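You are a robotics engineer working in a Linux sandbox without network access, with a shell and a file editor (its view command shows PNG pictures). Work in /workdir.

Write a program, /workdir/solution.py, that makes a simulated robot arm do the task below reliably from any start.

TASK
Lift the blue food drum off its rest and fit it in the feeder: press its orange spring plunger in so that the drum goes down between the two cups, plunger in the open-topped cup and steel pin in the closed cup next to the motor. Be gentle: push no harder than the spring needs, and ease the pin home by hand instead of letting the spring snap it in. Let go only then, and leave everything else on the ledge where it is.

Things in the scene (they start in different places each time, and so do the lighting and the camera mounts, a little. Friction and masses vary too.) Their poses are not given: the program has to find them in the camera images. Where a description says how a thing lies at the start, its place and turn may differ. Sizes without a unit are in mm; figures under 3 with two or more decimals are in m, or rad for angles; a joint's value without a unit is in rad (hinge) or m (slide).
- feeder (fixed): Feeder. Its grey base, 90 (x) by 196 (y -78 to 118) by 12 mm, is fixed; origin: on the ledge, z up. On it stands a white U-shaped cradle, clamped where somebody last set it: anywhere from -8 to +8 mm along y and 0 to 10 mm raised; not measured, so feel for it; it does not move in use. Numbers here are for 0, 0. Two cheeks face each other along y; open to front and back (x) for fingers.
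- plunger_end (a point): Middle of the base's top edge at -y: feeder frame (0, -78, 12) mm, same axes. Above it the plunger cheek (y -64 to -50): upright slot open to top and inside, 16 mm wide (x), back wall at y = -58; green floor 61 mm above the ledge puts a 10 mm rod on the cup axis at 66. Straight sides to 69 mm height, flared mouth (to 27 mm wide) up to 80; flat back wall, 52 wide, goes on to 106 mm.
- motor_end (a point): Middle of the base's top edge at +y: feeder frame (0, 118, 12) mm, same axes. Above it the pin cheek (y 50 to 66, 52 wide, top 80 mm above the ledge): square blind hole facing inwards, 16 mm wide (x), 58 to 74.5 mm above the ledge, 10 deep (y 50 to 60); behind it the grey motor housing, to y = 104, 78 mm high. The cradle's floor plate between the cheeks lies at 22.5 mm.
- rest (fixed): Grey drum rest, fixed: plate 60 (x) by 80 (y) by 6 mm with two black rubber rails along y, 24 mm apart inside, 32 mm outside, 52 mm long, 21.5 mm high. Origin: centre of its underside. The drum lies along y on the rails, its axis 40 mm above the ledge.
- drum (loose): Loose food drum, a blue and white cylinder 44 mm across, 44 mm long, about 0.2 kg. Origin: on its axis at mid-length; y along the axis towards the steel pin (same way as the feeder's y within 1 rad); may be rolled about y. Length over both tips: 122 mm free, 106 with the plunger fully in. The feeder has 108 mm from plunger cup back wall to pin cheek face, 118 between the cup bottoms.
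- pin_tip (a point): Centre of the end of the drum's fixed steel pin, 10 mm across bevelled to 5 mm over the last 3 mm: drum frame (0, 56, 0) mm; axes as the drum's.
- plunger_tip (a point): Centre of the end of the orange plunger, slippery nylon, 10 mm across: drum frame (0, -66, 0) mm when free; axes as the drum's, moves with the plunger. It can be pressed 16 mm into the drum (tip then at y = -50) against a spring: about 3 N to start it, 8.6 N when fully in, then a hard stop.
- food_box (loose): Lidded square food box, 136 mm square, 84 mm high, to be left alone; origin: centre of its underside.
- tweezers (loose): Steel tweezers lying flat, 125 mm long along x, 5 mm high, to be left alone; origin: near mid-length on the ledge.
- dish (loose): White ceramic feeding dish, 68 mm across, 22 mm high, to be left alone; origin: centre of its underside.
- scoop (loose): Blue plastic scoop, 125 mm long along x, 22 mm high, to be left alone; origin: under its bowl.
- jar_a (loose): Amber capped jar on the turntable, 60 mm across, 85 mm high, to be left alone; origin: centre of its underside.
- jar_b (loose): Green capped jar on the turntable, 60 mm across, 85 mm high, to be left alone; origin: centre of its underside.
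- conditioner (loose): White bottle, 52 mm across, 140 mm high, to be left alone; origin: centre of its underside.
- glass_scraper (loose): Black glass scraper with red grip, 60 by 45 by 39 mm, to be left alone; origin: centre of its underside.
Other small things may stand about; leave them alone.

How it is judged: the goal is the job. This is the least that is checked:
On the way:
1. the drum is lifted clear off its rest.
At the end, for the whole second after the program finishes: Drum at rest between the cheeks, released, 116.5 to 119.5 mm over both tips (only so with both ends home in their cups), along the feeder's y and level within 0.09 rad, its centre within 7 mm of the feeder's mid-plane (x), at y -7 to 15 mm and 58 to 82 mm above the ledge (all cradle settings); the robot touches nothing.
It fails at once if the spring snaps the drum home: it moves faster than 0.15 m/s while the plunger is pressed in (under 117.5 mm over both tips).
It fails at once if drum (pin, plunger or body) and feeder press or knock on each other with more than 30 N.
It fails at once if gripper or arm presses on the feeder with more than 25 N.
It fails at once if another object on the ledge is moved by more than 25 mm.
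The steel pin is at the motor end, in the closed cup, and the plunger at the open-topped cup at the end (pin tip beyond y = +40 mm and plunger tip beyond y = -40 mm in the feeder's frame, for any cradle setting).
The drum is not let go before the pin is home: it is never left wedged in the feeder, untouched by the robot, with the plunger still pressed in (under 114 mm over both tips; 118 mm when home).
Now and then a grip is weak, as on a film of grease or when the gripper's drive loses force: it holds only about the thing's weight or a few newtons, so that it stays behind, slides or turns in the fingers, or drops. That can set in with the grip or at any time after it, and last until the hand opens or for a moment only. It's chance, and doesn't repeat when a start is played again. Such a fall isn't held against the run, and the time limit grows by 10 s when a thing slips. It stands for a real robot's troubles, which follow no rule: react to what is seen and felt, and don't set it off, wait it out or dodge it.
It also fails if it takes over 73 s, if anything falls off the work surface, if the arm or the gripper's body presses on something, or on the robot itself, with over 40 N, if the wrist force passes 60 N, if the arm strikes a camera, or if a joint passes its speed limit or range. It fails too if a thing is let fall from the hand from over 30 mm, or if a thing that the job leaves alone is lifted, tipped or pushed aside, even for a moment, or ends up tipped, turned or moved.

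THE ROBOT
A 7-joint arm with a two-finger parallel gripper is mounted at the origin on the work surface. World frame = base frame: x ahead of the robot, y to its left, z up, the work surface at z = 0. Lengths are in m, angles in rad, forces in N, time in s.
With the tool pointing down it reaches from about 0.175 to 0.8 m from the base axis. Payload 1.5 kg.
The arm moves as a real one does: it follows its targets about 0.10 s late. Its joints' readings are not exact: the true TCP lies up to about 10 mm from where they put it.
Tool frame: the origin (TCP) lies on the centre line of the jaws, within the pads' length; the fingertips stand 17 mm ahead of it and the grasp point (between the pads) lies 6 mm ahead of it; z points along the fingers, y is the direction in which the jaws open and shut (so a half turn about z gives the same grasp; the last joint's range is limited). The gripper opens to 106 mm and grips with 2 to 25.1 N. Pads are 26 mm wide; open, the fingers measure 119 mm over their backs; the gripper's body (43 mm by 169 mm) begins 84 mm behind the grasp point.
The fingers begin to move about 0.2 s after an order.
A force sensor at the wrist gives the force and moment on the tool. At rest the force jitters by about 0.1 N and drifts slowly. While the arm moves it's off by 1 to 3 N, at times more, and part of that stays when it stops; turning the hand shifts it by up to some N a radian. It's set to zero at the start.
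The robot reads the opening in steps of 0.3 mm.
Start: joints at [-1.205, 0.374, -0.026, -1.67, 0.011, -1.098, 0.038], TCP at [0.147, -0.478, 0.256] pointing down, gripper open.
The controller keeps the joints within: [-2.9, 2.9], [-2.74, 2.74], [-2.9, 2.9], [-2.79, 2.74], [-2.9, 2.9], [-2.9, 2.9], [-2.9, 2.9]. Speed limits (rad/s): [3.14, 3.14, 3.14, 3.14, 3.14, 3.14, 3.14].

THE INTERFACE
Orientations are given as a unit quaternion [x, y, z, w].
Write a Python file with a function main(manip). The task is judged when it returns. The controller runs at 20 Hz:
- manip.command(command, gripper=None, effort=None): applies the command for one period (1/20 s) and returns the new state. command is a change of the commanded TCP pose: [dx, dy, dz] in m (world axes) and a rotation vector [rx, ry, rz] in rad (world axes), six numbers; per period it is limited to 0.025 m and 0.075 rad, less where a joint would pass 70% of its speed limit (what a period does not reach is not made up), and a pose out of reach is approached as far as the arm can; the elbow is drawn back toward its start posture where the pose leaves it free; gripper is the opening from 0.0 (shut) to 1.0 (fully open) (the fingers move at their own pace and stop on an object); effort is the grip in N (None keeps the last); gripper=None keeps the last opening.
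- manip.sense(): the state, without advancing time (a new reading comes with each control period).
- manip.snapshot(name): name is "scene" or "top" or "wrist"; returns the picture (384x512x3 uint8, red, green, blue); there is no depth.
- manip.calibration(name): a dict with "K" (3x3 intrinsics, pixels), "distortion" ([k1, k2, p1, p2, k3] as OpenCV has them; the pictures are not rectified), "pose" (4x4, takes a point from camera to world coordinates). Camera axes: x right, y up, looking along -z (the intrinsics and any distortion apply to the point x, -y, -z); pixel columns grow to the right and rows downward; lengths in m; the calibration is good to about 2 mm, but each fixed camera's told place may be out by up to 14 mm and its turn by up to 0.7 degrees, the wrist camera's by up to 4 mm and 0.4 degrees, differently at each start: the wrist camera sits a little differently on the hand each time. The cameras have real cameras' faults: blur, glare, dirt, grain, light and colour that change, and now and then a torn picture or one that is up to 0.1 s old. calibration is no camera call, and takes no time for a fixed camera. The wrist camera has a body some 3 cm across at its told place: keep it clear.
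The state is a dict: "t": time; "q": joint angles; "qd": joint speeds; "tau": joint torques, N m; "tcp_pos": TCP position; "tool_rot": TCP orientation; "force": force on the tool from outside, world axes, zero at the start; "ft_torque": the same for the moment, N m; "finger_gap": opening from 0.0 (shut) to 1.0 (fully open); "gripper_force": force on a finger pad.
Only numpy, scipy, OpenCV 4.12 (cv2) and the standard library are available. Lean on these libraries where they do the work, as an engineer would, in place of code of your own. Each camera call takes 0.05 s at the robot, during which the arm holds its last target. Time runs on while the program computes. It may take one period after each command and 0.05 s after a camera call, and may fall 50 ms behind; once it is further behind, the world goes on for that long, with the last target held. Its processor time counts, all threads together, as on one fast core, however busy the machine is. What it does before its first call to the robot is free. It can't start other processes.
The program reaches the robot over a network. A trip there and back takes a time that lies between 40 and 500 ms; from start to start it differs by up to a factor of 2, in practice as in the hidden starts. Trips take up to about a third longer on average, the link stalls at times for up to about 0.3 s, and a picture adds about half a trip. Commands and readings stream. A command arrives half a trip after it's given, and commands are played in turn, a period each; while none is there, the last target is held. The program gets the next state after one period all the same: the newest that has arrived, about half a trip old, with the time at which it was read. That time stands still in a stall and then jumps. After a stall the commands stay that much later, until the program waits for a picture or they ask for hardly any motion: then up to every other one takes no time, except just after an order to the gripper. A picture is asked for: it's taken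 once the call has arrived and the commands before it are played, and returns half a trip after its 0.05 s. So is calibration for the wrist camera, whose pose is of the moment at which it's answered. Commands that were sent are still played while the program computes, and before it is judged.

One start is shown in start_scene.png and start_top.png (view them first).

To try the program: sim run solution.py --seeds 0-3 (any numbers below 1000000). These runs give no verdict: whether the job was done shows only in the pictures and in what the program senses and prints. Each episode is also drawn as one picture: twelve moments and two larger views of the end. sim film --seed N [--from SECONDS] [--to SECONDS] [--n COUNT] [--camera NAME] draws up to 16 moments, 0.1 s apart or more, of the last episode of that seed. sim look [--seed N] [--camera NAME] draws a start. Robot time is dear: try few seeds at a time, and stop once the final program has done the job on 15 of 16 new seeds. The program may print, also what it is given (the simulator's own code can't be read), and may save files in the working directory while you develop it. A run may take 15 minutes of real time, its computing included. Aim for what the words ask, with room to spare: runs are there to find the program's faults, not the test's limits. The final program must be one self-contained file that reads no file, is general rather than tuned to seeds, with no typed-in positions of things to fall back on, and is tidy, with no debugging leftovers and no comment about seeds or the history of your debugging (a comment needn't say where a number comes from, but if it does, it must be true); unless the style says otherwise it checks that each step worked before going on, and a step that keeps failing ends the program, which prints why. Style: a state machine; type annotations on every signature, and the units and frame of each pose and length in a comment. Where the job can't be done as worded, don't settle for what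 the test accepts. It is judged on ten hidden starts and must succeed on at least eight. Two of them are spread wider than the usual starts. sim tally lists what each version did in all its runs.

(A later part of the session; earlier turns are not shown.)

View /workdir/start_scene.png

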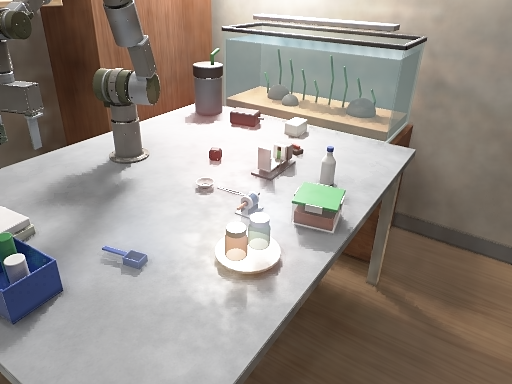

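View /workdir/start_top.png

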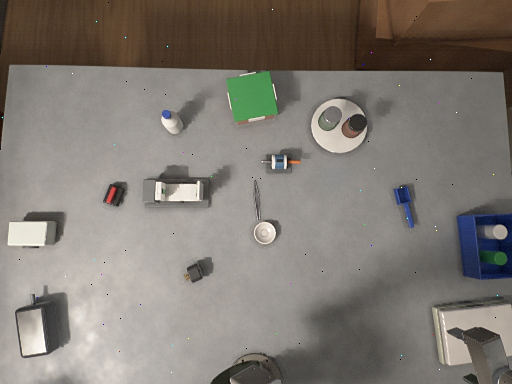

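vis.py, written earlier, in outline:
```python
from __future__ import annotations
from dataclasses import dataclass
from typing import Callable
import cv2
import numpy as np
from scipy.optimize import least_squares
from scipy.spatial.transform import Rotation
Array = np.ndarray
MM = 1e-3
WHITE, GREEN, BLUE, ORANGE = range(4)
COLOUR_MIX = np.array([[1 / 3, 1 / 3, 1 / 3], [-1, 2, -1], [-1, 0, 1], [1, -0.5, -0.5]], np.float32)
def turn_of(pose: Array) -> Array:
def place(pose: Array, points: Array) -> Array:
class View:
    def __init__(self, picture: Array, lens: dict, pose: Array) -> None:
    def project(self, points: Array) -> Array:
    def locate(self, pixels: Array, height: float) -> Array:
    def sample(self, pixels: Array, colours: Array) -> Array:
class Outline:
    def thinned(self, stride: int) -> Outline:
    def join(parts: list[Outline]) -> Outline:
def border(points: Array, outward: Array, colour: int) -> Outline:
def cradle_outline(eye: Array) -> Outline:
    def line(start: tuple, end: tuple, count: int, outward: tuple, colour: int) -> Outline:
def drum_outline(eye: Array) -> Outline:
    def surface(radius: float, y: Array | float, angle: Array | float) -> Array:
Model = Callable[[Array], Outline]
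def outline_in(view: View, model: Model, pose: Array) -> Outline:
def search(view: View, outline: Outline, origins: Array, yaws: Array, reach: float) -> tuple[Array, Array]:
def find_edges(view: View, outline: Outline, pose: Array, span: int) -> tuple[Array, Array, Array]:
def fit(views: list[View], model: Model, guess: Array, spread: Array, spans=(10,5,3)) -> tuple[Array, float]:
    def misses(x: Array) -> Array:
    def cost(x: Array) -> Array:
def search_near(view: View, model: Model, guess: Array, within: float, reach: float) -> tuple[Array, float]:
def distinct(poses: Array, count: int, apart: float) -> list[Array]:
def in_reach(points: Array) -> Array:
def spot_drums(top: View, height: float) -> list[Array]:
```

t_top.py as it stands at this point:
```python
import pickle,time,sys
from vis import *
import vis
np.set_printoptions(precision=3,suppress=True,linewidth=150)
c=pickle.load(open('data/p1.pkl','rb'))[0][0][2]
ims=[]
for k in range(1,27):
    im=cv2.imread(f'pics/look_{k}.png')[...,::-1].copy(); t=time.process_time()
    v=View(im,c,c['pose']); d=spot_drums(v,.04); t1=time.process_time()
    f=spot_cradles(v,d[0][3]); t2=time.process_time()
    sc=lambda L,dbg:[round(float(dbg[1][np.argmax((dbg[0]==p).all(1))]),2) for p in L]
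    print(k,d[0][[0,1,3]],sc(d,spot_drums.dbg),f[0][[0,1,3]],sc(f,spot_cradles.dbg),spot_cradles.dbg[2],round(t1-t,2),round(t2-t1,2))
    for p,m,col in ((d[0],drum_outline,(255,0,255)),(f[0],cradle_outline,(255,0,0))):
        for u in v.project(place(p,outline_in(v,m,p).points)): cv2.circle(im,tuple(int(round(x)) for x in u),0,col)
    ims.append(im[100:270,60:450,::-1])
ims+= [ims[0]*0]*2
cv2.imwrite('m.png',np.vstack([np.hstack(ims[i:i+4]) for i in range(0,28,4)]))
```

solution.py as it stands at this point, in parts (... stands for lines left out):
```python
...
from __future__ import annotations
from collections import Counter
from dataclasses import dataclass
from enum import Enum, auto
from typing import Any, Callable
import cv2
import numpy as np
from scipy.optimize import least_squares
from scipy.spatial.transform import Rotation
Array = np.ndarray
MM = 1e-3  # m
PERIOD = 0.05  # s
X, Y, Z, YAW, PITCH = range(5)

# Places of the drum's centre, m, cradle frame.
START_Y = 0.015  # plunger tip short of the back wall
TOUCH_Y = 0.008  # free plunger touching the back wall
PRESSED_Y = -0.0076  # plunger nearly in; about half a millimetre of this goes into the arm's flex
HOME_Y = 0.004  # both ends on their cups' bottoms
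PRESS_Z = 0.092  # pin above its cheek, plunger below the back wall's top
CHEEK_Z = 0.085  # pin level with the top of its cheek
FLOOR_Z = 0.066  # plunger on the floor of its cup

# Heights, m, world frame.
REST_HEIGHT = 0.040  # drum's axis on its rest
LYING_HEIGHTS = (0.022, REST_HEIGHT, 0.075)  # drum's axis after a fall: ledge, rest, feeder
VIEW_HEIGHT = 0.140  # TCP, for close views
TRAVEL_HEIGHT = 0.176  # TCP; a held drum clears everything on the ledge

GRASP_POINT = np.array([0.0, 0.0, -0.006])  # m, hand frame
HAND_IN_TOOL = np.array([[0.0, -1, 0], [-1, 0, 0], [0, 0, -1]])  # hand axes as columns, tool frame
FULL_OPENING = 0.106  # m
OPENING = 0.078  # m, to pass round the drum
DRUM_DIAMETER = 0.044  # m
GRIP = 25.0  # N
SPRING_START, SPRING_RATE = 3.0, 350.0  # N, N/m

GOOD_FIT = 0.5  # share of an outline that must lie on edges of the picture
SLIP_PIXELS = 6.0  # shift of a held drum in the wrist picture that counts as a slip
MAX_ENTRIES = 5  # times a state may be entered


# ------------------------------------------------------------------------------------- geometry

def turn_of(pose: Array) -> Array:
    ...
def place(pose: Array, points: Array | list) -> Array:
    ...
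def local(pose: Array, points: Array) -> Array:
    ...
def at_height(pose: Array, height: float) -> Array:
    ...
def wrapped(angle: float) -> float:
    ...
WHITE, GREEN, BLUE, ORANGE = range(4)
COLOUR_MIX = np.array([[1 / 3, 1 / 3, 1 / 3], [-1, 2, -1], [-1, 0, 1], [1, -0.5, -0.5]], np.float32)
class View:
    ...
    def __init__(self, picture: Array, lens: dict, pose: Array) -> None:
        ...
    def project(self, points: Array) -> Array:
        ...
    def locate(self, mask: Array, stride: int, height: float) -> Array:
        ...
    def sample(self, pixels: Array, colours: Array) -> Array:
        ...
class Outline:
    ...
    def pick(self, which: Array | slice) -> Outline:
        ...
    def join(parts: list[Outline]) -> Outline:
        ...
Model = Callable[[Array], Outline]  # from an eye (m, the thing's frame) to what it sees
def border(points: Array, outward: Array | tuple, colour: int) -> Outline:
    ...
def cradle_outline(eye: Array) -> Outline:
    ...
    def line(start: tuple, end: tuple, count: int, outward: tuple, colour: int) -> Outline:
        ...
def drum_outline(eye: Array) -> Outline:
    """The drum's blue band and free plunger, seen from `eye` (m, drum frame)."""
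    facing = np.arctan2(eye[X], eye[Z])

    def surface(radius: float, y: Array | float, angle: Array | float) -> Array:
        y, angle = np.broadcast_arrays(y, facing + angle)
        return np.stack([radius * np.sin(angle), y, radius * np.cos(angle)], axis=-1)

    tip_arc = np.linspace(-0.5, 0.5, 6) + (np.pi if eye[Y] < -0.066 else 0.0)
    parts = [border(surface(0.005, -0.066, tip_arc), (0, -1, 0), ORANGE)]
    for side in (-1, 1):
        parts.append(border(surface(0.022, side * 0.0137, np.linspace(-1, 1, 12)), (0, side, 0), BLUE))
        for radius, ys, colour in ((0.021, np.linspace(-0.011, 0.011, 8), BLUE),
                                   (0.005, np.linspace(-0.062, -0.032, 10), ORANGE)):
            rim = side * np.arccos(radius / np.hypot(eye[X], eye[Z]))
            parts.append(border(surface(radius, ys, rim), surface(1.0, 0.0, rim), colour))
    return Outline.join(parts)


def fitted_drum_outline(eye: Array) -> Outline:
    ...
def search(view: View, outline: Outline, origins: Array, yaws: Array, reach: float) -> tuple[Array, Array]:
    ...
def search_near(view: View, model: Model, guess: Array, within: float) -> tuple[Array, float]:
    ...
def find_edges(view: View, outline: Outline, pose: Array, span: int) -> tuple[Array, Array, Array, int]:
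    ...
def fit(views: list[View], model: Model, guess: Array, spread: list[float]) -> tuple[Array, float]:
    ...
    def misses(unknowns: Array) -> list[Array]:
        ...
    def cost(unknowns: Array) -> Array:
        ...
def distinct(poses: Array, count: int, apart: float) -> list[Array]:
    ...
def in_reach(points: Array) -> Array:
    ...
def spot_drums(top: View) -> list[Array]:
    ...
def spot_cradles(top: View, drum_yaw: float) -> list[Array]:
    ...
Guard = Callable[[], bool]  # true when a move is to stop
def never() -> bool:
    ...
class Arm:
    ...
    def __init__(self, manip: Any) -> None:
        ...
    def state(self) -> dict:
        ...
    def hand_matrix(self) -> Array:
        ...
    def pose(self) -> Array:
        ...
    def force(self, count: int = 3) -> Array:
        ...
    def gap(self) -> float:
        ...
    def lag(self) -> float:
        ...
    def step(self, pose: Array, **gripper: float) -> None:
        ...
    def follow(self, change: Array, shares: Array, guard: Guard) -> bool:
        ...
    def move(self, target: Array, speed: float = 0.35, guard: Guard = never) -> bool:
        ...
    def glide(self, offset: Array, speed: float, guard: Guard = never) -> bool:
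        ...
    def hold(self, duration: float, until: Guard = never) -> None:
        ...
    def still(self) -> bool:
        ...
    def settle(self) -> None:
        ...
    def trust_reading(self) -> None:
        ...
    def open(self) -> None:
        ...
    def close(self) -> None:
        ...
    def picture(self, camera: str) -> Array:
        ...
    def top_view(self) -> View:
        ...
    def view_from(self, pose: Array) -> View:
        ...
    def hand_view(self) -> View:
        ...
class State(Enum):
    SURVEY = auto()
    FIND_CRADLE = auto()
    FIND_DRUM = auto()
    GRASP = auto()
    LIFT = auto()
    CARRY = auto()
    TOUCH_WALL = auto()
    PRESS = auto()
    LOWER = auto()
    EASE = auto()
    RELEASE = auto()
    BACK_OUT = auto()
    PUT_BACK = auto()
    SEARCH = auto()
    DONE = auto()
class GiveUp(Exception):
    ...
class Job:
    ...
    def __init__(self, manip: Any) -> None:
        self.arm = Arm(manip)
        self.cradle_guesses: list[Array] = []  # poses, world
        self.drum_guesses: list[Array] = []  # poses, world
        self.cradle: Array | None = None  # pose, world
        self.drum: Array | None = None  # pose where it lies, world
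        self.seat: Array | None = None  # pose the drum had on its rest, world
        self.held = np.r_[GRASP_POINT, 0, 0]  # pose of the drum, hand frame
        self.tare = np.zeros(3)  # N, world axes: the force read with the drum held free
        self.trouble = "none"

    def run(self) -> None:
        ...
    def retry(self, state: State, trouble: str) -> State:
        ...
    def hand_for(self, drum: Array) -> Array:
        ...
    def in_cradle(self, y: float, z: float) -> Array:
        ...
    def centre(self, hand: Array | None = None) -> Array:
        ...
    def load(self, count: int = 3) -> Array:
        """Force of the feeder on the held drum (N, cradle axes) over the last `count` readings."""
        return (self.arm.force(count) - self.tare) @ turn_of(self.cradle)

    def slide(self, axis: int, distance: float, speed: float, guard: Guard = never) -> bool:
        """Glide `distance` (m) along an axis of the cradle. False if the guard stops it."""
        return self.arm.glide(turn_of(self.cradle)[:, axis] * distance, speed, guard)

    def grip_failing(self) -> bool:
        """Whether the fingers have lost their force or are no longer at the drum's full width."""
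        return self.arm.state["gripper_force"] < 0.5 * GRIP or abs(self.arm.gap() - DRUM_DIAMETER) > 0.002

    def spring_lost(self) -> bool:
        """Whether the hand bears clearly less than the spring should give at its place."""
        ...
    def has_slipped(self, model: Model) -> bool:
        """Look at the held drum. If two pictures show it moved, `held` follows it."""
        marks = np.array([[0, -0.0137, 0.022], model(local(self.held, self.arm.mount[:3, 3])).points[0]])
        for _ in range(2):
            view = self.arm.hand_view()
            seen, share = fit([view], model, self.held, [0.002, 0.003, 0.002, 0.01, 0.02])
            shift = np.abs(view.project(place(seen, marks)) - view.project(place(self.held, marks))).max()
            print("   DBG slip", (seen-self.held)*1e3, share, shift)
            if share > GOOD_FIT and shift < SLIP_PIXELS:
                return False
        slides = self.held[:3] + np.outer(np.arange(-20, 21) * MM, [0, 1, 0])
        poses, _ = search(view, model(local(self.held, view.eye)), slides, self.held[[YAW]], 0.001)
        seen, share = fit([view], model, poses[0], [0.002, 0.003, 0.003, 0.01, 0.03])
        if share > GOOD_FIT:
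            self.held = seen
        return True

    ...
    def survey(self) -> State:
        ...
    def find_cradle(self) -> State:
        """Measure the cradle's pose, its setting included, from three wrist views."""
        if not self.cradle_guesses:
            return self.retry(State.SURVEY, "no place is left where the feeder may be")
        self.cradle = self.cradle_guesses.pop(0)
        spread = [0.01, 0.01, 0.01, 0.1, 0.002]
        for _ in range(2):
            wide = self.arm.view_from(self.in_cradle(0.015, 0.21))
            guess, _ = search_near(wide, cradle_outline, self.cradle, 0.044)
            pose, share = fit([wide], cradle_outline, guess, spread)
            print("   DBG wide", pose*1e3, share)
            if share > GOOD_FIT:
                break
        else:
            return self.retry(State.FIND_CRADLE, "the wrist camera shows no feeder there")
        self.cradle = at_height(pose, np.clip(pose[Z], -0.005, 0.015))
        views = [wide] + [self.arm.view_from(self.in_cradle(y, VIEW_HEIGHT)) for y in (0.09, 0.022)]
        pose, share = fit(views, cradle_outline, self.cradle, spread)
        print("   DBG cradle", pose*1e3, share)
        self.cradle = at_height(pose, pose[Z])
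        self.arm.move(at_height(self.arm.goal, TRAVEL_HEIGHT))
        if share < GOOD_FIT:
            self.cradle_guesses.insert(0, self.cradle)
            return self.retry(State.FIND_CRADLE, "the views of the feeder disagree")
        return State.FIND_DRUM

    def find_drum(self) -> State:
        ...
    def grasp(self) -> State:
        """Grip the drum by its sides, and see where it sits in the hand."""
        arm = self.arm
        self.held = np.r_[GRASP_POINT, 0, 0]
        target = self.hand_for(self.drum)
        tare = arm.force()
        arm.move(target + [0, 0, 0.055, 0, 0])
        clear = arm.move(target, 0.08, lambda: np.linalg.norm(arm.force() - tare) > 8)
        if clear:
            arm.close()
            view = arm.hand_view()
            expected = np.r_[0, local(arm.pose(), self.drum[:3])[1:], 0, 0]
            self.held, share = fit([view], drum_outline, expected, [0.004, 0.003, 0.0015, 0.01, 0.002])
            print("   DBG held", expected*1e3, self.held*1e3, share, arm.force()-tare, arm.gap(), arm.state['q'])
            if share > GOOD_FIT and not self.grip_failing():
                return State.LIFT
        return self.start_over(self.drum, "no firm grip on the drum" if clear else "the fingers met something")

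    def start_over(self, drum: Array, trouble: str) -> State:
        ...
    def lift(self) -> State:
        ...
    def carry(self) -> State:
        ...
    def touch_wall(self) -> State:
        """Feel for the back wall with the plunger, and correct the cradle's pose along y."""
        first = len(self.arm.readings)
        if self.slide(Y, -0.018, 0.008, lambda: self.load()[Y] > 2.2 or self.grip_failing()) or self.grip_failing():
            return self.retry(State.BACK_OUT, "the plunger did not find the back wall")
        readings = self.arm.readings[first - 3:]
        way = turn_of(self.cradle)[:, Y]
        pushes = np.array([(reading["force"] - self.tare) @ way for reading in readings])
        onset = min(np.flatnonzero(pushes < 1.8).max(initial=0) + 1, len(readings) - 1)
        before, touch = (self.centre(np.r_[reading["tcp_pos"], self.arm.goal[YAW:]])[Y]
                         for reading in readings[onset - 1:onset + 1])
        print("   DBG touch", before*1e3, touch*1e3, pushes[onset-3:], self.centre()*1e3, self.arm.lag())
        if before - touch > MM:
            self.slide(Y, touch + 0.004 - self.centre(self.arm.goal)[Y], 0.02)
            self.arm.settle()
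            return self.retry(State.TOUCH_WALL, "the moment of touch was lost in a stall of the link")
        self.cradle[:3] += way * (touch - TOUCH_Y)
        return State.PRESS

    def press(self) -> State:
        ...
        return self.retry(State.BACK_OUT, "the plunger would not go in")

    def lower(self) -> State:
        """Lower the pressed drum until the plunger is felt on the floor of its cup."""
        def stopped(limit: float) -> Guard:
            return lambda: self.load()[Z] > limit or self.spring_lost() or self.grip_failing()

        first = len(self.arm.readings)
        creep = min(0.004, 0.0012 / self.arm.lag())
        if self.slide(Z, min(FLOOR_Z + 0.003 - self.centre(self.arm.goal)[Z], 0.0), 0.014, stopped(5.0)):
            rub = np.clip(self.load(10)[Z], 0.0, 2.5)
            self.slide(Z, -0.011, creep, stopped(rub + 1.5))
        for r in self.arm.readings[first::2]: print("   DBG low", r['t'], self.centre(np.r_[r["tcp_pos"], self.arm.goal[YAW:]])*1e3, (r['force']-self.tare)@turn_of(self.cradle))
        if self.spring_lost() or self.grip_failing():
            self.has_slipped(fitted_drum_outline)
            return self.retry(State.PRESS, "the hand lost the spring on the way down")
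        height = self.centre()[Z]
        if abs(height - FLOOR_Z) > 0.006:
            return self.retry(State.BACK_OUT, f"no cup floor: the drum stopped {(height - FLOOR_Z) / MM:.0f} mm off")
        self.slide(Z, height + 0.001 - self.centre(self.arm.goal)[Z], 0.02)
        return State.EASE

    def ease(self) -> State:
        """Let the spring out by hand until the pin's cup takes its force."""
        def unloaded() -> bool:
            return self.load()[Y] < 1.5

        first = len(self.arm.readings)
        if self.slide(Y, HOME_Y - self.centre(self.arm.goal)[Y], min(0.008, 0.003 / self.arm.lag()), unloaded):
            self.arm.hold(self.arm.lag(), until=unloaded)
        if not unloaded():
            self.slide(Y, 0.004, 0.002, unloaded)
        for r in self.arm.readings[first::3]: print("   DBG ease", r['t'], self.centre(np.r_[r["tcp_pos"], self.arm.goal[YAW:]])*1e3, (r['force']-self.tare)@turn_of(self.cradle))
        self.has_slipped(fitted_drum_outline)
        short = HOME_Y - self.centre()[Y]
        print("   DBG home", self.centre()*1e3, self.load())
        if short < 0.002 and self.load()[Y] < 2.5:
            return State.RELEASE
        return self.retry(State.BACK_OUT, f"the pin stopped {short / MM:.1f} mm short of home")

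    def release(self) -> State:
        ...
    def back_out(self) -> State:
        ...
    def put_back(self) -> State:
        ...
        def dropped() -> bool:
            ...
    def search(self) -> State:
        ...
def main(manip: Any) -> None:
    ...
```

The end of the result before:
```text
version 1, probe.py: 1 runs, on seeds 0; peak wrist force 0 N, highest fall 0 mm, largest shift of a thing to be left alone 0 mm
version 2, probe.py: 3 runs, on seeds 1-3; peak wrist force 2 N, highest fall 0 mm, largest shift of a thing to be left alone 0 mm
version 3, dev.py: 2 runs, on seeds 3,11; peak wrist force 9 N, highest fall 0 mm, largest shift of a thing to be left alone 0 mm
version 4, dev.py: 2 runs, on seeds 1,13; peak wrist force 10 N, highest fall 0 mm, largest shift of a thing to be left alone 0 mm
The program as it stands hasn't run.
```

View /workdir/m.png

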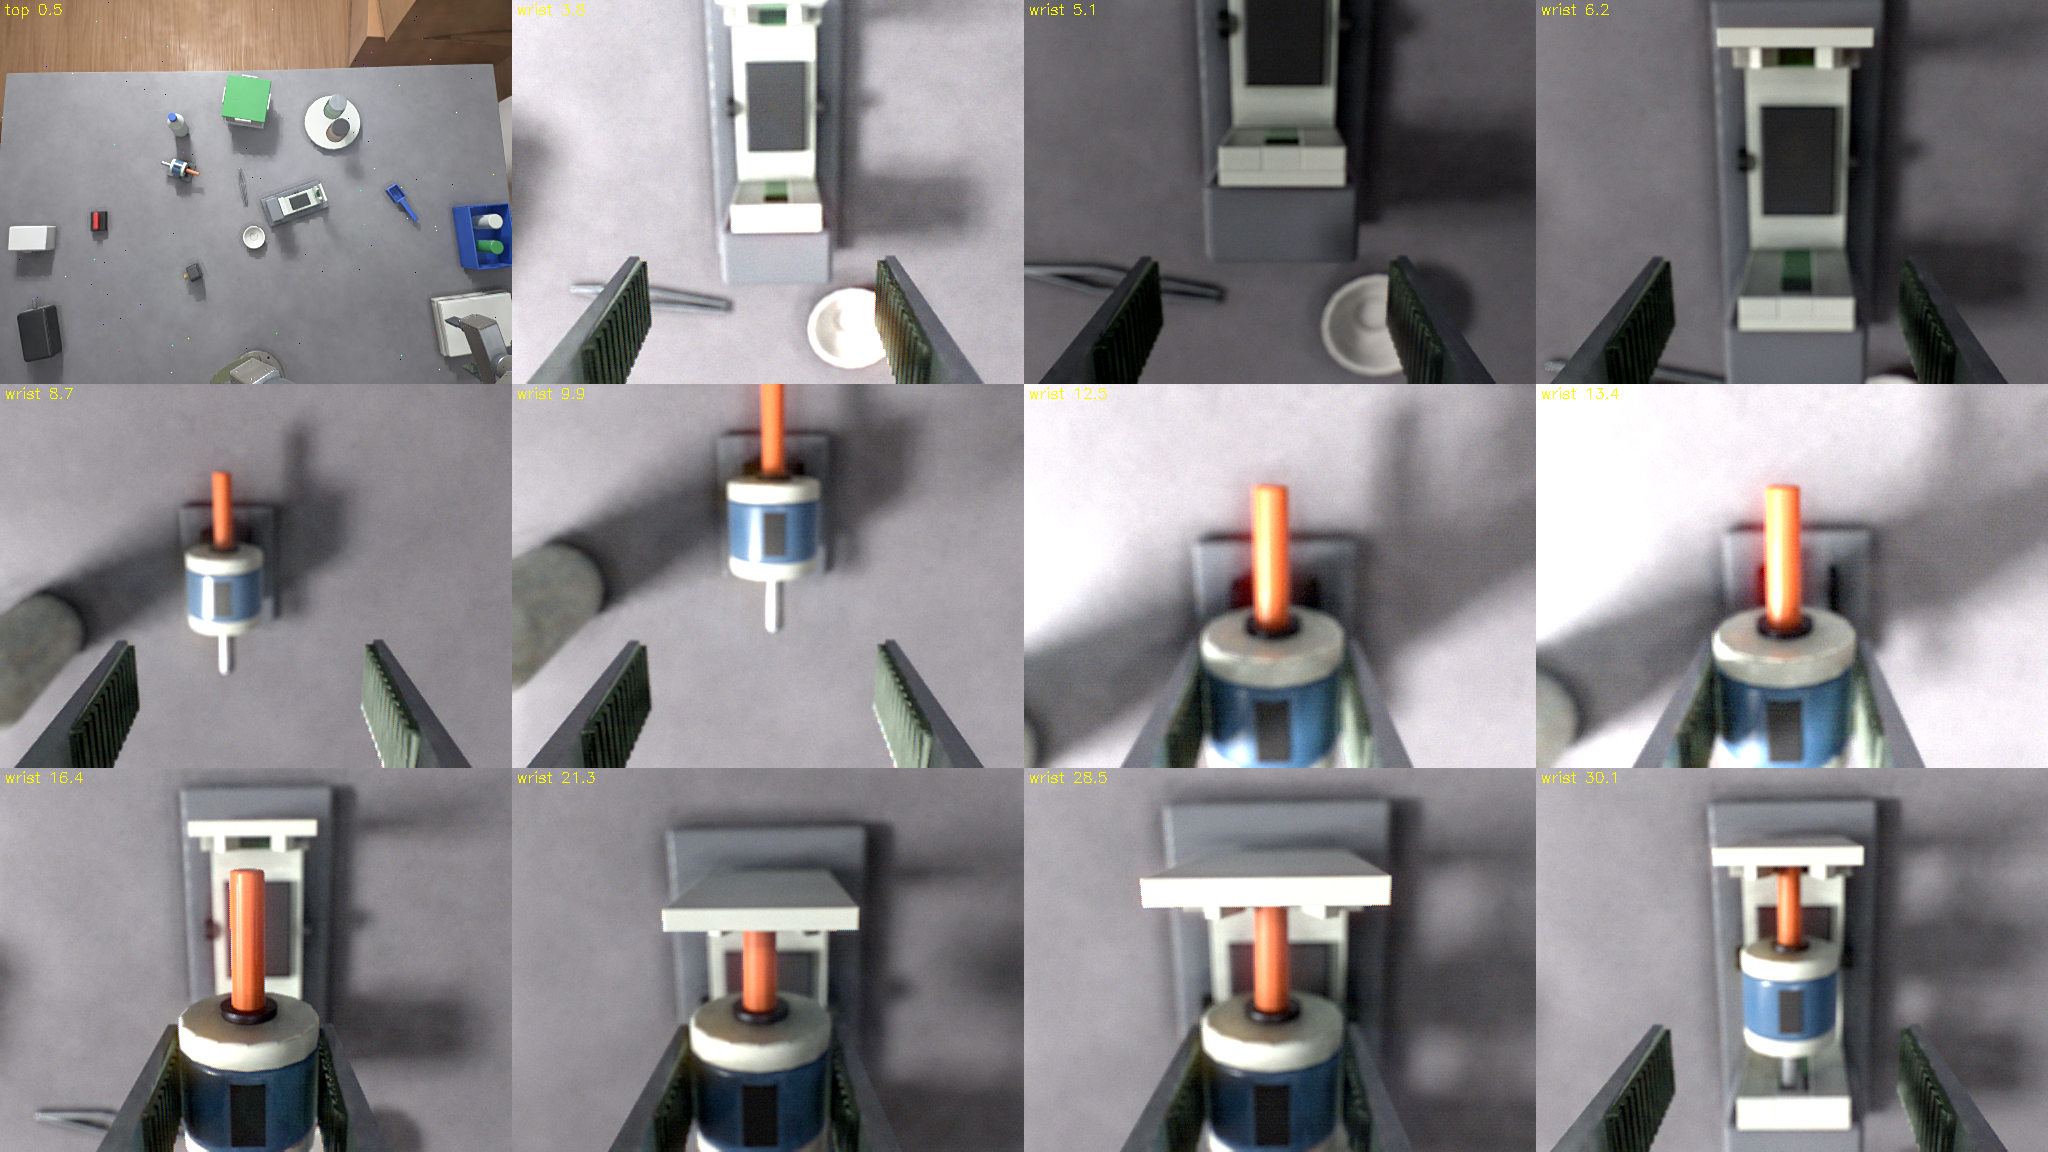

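```bash
cd /workdir; python3 - <<'E'
s=open('solution.py').read()
def rep(a,b):
    global s
    assert s.count(a)==1,a
    s=s.replace(a,b)
rep("PRESSED_Y = -0.0076","PRESSED_Y = -0.0074")
rep("""        parts.append(border(surface(0.022, side * 0.0137, np.linspace(-1, 1, 12)), (0, side, 0), BLUE))
""","""        band_end = surface(0.022, side * BAND_END, np.linspace(-1, 1, 20))
        parts += [border(band_end[::2], (0, side, 0), BLUE), border(band_end[1::2], (0, -side, 0), WHITE)]
""")
rep('''"""The drum's blue band and free plunger''','''"""The drum's blue band, white rims and free plunger''')
rep("np.linspace(-0.011, 0.011, 8)","np.linspace(-0.011, 0.011, 6)")
rep("DRUM_DIAMETER = 0.044  # m\n","DRUM_DIAMETER = 0.044  # m\nBAND_END = 0.0137  # m, from the drum's centre to where blue meets white\n")
rep("GOOD_FIT = 0.5","GOOD_FIT = 0.45"); rep("SLIP_PIXELS = 6.0","SLIP_PIXELS = 5.0")
rep("[[0, -0.0137, 0.022],","[[0, -BAND_END, DRUM_DIAMETER / 2],")
rep("view.project(place(self.held, marks))).max()","view.project(place(self.held, marks)))[:, 1].max()")
rep("""            if share > GOOD_FIT and shift < SLIP_PIXELS:
                return False""","""            if share > GOOD_FIT and shift < SLIP_PIXELS:
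                self.held[X] = (self.held[X] + seen[X]) / 2  # the jaws fix x: each look refines it
                return False""")
rep("self.in_cradle(0.015, 0.21)","self.in_cradle(0.0, 0.21)")
rep("""        self.held = np.r_[GRASP_POINT, 0, 0]
        target""","""        self.held = np.r_[self.held[X], GRASP_POINT[1:], 0, 0]
        target""")
rep("expected = np.r_[0, local","expected = np.r_[self.held[X], local")
rep('''    def grip_failing(self)''','''    def steer(self, axis: int, distance: float, speed: float, guard: Guard) -> bool:
        """As `slide`, but make up for the arm's give under the spring, by up to 3 mm.

        The drum is kept in the mid-plane and, on the way down, pressed in."""
        aim, steered = np.array([0.0, PRESSED_Y, 0.0]), np.array([1.0, axis == Z, 0.0])
        trim = np.zeros(3)  # m, cradle frame
        start, count = self.arm.goal, int(abs(distance) / speed / PERIOD) + 1
        for done in np.linspace(0, distance, count + 1)[1:]:
            trim = np.clip(trim + steered * (aim - self.centre()) * PERIOD / (2.5 * self.arm.lag()), -0.003, 0.003)
            self.arm.step(start + np.r_[turn_of(self.cradle) @ (trim + done * np.eye(3)[axis]), 0, 0])
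            if guard():
                return False
        return True

    def grip_failing(self)''')
rep("if self.slide(Z, min(FLOOR_Z","if self.steer(Z, min(FLOOR_Z")
rep("self.slide(Z, -0.011, creep","self.steer(Z, -0.011, creep")
rep("if self.slide(Y, HOME_Y - self","if self.steer(Y, HOME_Y + MM - self")
import re
s=re.sub(r'        for r in self.arm.readings\[first::2\].*\n','        print("   DBG floor", self.centre()*1e3, self.load(), "max", np.max([(r["force"]-self.tare)@turn_of(self.cradle) for r in self.arm.readings[first:]],axis=0))\n',s)
s=re.sub(r'        for r in self.arm.readings\[first::3\].*\n','',s)
rep("""        first = len(self.arm.readings)
        if self.steer(Y""","""        if self.steer(Y""")
open('solution.py','w').write(s)
E
sed -i 's/^from vis import/from solution import/; /^import vis/d; s/sc=lambda.*/sc=0/; s/print(k,.*/print(k,len(d),d[0][[0,1,3]],f[0][[0,1,3]],round(t2-t,2))/; s/spot_drums(v,.04)/spot_drums(v)/' t_top.py; OMP_NUM_THREADS=1 python3 t_top.py
cat solution.py rec.py > dev.py; sim run dev.py --seeds 2,9,18,22
```

```text
1 1 [ 0.614  0.248 -0.342] [ 0.503 -0.122  0.283] 0.82
seed 2: ran (36.39 s, 1.46 s of it while the program computed)
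  peaks (forces smoothed over 0.04 s; joint_speed as a share of its limit): {'wrist_N': 9.55, 'joint_speed': 0.43}
  printed:
      0.0 s  SURVEY
      1.8 s  FIND_CRADLE
       DBG wide [ 458.31  240.04    3.27 -303.01   -0.46] 1.0
       DBG cradle [ 458.23  240.57    2.68 -304.     -0.85] 0.8974358974358975
      9.9 s  FIND_DRUM
       DBG first [ 468.84 -160.39   36.4  -719.59   -0.01] 0.9743589743589743
       DBG drum [ 468.68 -161.05   37.78 -719.62   -0.03] 0.9583333333333334
     13.5 s  GRASP
       DBG held [ 0.   -0.12 -6.34  0.    0.  ] [-0.24  1.69 -7.02 -3.42 -0.33] 0.8507462686567164 [ 1.62 -1.03  0.05] 0.04365323645970937 [-0.25  0.69 -0.05 -1.87  0.06 -0.59  1.95]
     16.2 s  LIFT
       DBG slip [ 0.01  0.05 -0.06  1.08 -0.29] 0.8656716417910447 0.1523469923035634
     17.2 s  CARRY
       DBG slip [ 0.01 -0.12  0.59  3.9  15.07] 0.8636363636363636 0.7814995128435953
     22.6 s  TOUCH_WALL
       DBG touch 9.322223479734479 9.276594310222366 [0.62 0.93 1.66 1.94 2.71 2.95] [ 0.47  9.22 92.59] 0.2708000000000007
     23.8 s  PRESS
       DBG slip [-0.11 -1.69  2.24  1.81 -9.96] 0.9375 1.1711173919969724
       DBG press [ 0.52 -5.28 92.85] [-0.05 -9.4  92.  ] [-0.05  7.79 -1.46]
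     25.5 s  LOWER
       DBG floor [ 0.04 -7.32 64.48] [-0.52  8.47  3.74] max [0.21 8.73 4.16]
     29.7 s  EASE
       DBG slip [ 0.01 -1.2   1.61  0.31 -6.79] 0.9375 0.7403638795934171
       DBG home [-0.05  4.34 65.58] [-1.75 -2.16  2.57]
     33.3 s  RELEASE
       DBG end [-0.51 -1.33  1.34 -1.39 -7.27] 0.9333333333333333
    The drum is in the feeder.
    saved 2
seed 9: ran (33.49 s, 1.33 s of it while the program computed)
  peaks (forces smoothed over 0.04 s; joint_speed as a share of its limit): {'wrist_N': 9.15, 'joint_speed': 0.26}
  printed:
      0.1 s  SURVEY
      1.6 s  FIND_CRADLE
       DBG wide [ 616.78 -128.61   11.08  175.71    0.07] 0.90625
       DBG cradle [ 616.4  -127.46    9.92  179.08   -0.88] 0.9375
      7.8 s  FIND_DRUM
       DBG first [505.67 275.15  37.09 232.23   0.01] 0.9615384615384616
       DBG drum [505.89 274.52  38.13 233.25   0.01] 0.9305555555555556
     11.2 s  GRASP
       DBG held [ 0.   -0.59 -6.38  0.    0.  ] [-1.48  1.1  -6.62  2.97 -0.46] 0.8088235294117647 [ 2.9   0.76 -0.13] 0.04365323645970937 [ 0.52  0.77  0.03 -1.64 -0.03 -0.72  1.9 ]
     13.9 s  LIFT
       DBG slip [  0.1   -0.09  -0.19  -0.42 -13.93] 0.8529411764705882 0.6955280553933108
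     15.0 s  CARRY
       DBG slip [-0.09  0.29 -0.24  2.65 10.14] 0.8970588235294118 0.8728135570365225
     19.9 s  TOUCH_WALL
       DBG touch 9.246629201450919 9.202313082375907 [1.29 1.46 1.64 2.16 2.72 3.13] [ 0.17  9.1  91.78] 0.2749999999999998
     21.2 s  PRESS
       DBG slip [-0.19 -0.03  0.32  5.38 -5.06] 0.8163265306122449 0.9676496843492259
       DBG press [ 0.23 -5.46 91.57] [-0.1 -9.4 92. ] [-0.54  7.91  1.15]
     22.9 s  LOWER
       DBG floor [ 0.05 -7.72 63.16] [-0.64  8.55  3.18] max [0.34 8.9  3.48]
     26.8 s  EASE
       DBG slip [-0.14  0.54 -0.67  5.34  0.41] 0.84 0.5120576299324853
       DBG home [-2.48  4.33 64.51] [ 1.38 -0.71 -1.59]
     30.4 s  RELEASE
       DBG end [ -2.04  -1.48  -1.96  -7.08 -24.77] 0.9166666666666666
    The drum is in the feeder.
    saved 9
seed 18: ran (32.41 s, 2.38 s of it while the program computed)
  peaks (forces smoothed over 0.04 s; joint_speed as a share of its limit): {'wrist_N': 9.12, 'joint_speed': 0.37}
  printed:
      0.0 s  SURVEY
      2.6 s  FIND_CRADLE
       DBG wide [ 503.1  -217.29   12.24 -311.03   -0.31] 0.9871794871794872
       DBG cradle [ 503.33 -216.9    11.5  -310.29   -0.67] 0.9871794871794872
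      8.0 s  FIND_DRUM
       DBG first [603.16  94.12  38.61 163.36   0.  ] 0.9615384615384616
       DBG drum [603.23  93.08  40.52 161.59  -0.02] 0.9615384615384616
     11.0 s  GRASP
       DBG held [ 0.   -0.47 -6.35  0.    0.  ] [-0.75  0.56 -7.06  9.75 -0.09] 0.7857142857142857 [ 0.54 -0.37 -0.17] 0.04365323645970937 [ 0.15  0.81  0.07 -1.54 -0.07 -0.8   1.65]
     13.7 s  LIFT
       DBG slip [ 0.06  0.04  0.07 -0.26 -0.33] 0.8405797101449275 0.28187176651397294
     14.6 s  CARRY
       DBG slip [-0.06 -0.02  0.73 -3.04 19.81] 0.8840579710144928 0.6391479633617223
     19.1 s  TOUCH_WALL
       DBG touch 9.253375565968069 9.219911335235857 [0.89 1.16 1.68 2.29 2.98] [ 0.17  9.18 92.41] 0.2291500000000001
     20.3 s  PRESS
       DBG slip [ 0.03 -0.78  1.49  0.33 -3.25] 0.8431372549019608 0.4325325300266627
       DBG press [-0.01 -5.46 92.07] [ 0.02 -9.4  92.  ] [0.17 7.63 1.79]
     21.9 s  LOWER
       DBG floor [ 0.11 -7.65 63.19] [-0.42  8.65  3.78] max [0.24 8.77 4.16]
     25.9 s  EASE
       DBG slip [-0.06 -0.4   0.9   1.72  3.19] 0.9019607843137255 0.12240710641134456
       DBG home [-0.81  4.35 64.91] [ 1.23 -1.05 -1.84]
     29.3 s  RELEASE
       DBG end [ -0.58  -0.99   0.76 -20.75  -2.83] 0.9
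    The drum is in the feeder.
    saved 18
seed 22: ran (32.07 s, 0.95 s of it while the program computed)
  peaks (forces smoothed over 0.04 s; joint_speed as a share of its limit): {'wrist_N': 8.86, 'joint_speed': 0.3}
  printed:
      0.0 s  SURVEY
      1.1 s  FIND_CRADLE
       DBG wide [ 518.49 -161.22    1.26   93.93    0.01] 0.9375
       DBG cradle [ 518.72 -160.04    0.55   96.29   -0.74] 0.8846153846153846
      7.2 s  FIND_DRUM
       DBG first [517.67 200.15  34.96 675.83  -0.06] 0.9615384615384616
       DBG drum [518.26 199.74  36.38 677.02  -0.18] 0.9615384615384616
     10.5 s  GRASP
       DBG held [ 0.   -0.4  -6.29  0.    0.  ] [-0.26  0.73 -6.54 -0.22 -0.19] 0.8676470588235294 [ 0.45  0.89 -0.81] 0.04365323645970937 [ 0.39  0.75  0.03 -1.71 -0.04 -0.68  1.33]
     13.1 s  LIFT
       DBG slip [-0.    0.15 -0.08  1.3  -2.93] 0.8676470588235294 0.6189864572328929
     14.1 s  CARRY
       DBG slip [ 0.05  0.4   0.06  0.98 19.92] 0.8382352941176471 1.2951316541849565
     19.1 s  TOUCH_WALL
       DBG touch 9.247587782735854 9.21692557329871 [0.37 0.91 1.67 2.08 2.65 3.22] [ 0.28  9.06 92.54] 0.2583500000000004
     20.4 s  PRESS
       DBG slip [-0.09 -0.35  0.83  0.63 -1.83] 0.9 0.5281194521227235
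       DBG press [ 0.4  -6.   91.99] [-0.04 -9.4  92.  ] [-0.76  8.04  1.81]
     22.1 s  LOWER
       DBG floor [ 0.05 -7.78 63.19] [-0.77  8.69  3.64] max [0.25 8.93 3.87]
     25.8 s  EASE
       DBG slip [-0.11 -0.56  0.73 -0.37 -7.65] 0.84 0.2392097058583431
       DBG home [-1.84  4.3  65.08] [ 1.65 -0.57 -1.3 ]
     29.1 s  RELEASE
       DBG end [ -2.56  -1.47  -1.1    2.1  -24.43] 0.95
    The drum is in the feeder.
    saved 22
seed 2 drawn, picture: /workdir/pics/film_12_2.png
seed 9 drawn, picture: /workdir/pics/film_12_9.png
seed 18 drawn, picture: /workdir/pics/film_12_18.png
seed 22 drawn, picture: /workdir/pics/film_12_22.png
4 run
Traceback (most recent call last):
  File "/workdir/t_top.py", line 13, in <module>
    for u in v.project(place(p,outline_in(v,m,p).points)): cv2.circle(im,tuple(int(round(x)) for x in u),0,col)
                               ^^^^^^^^^^
NameError: name 'outline_in' is not defined
```

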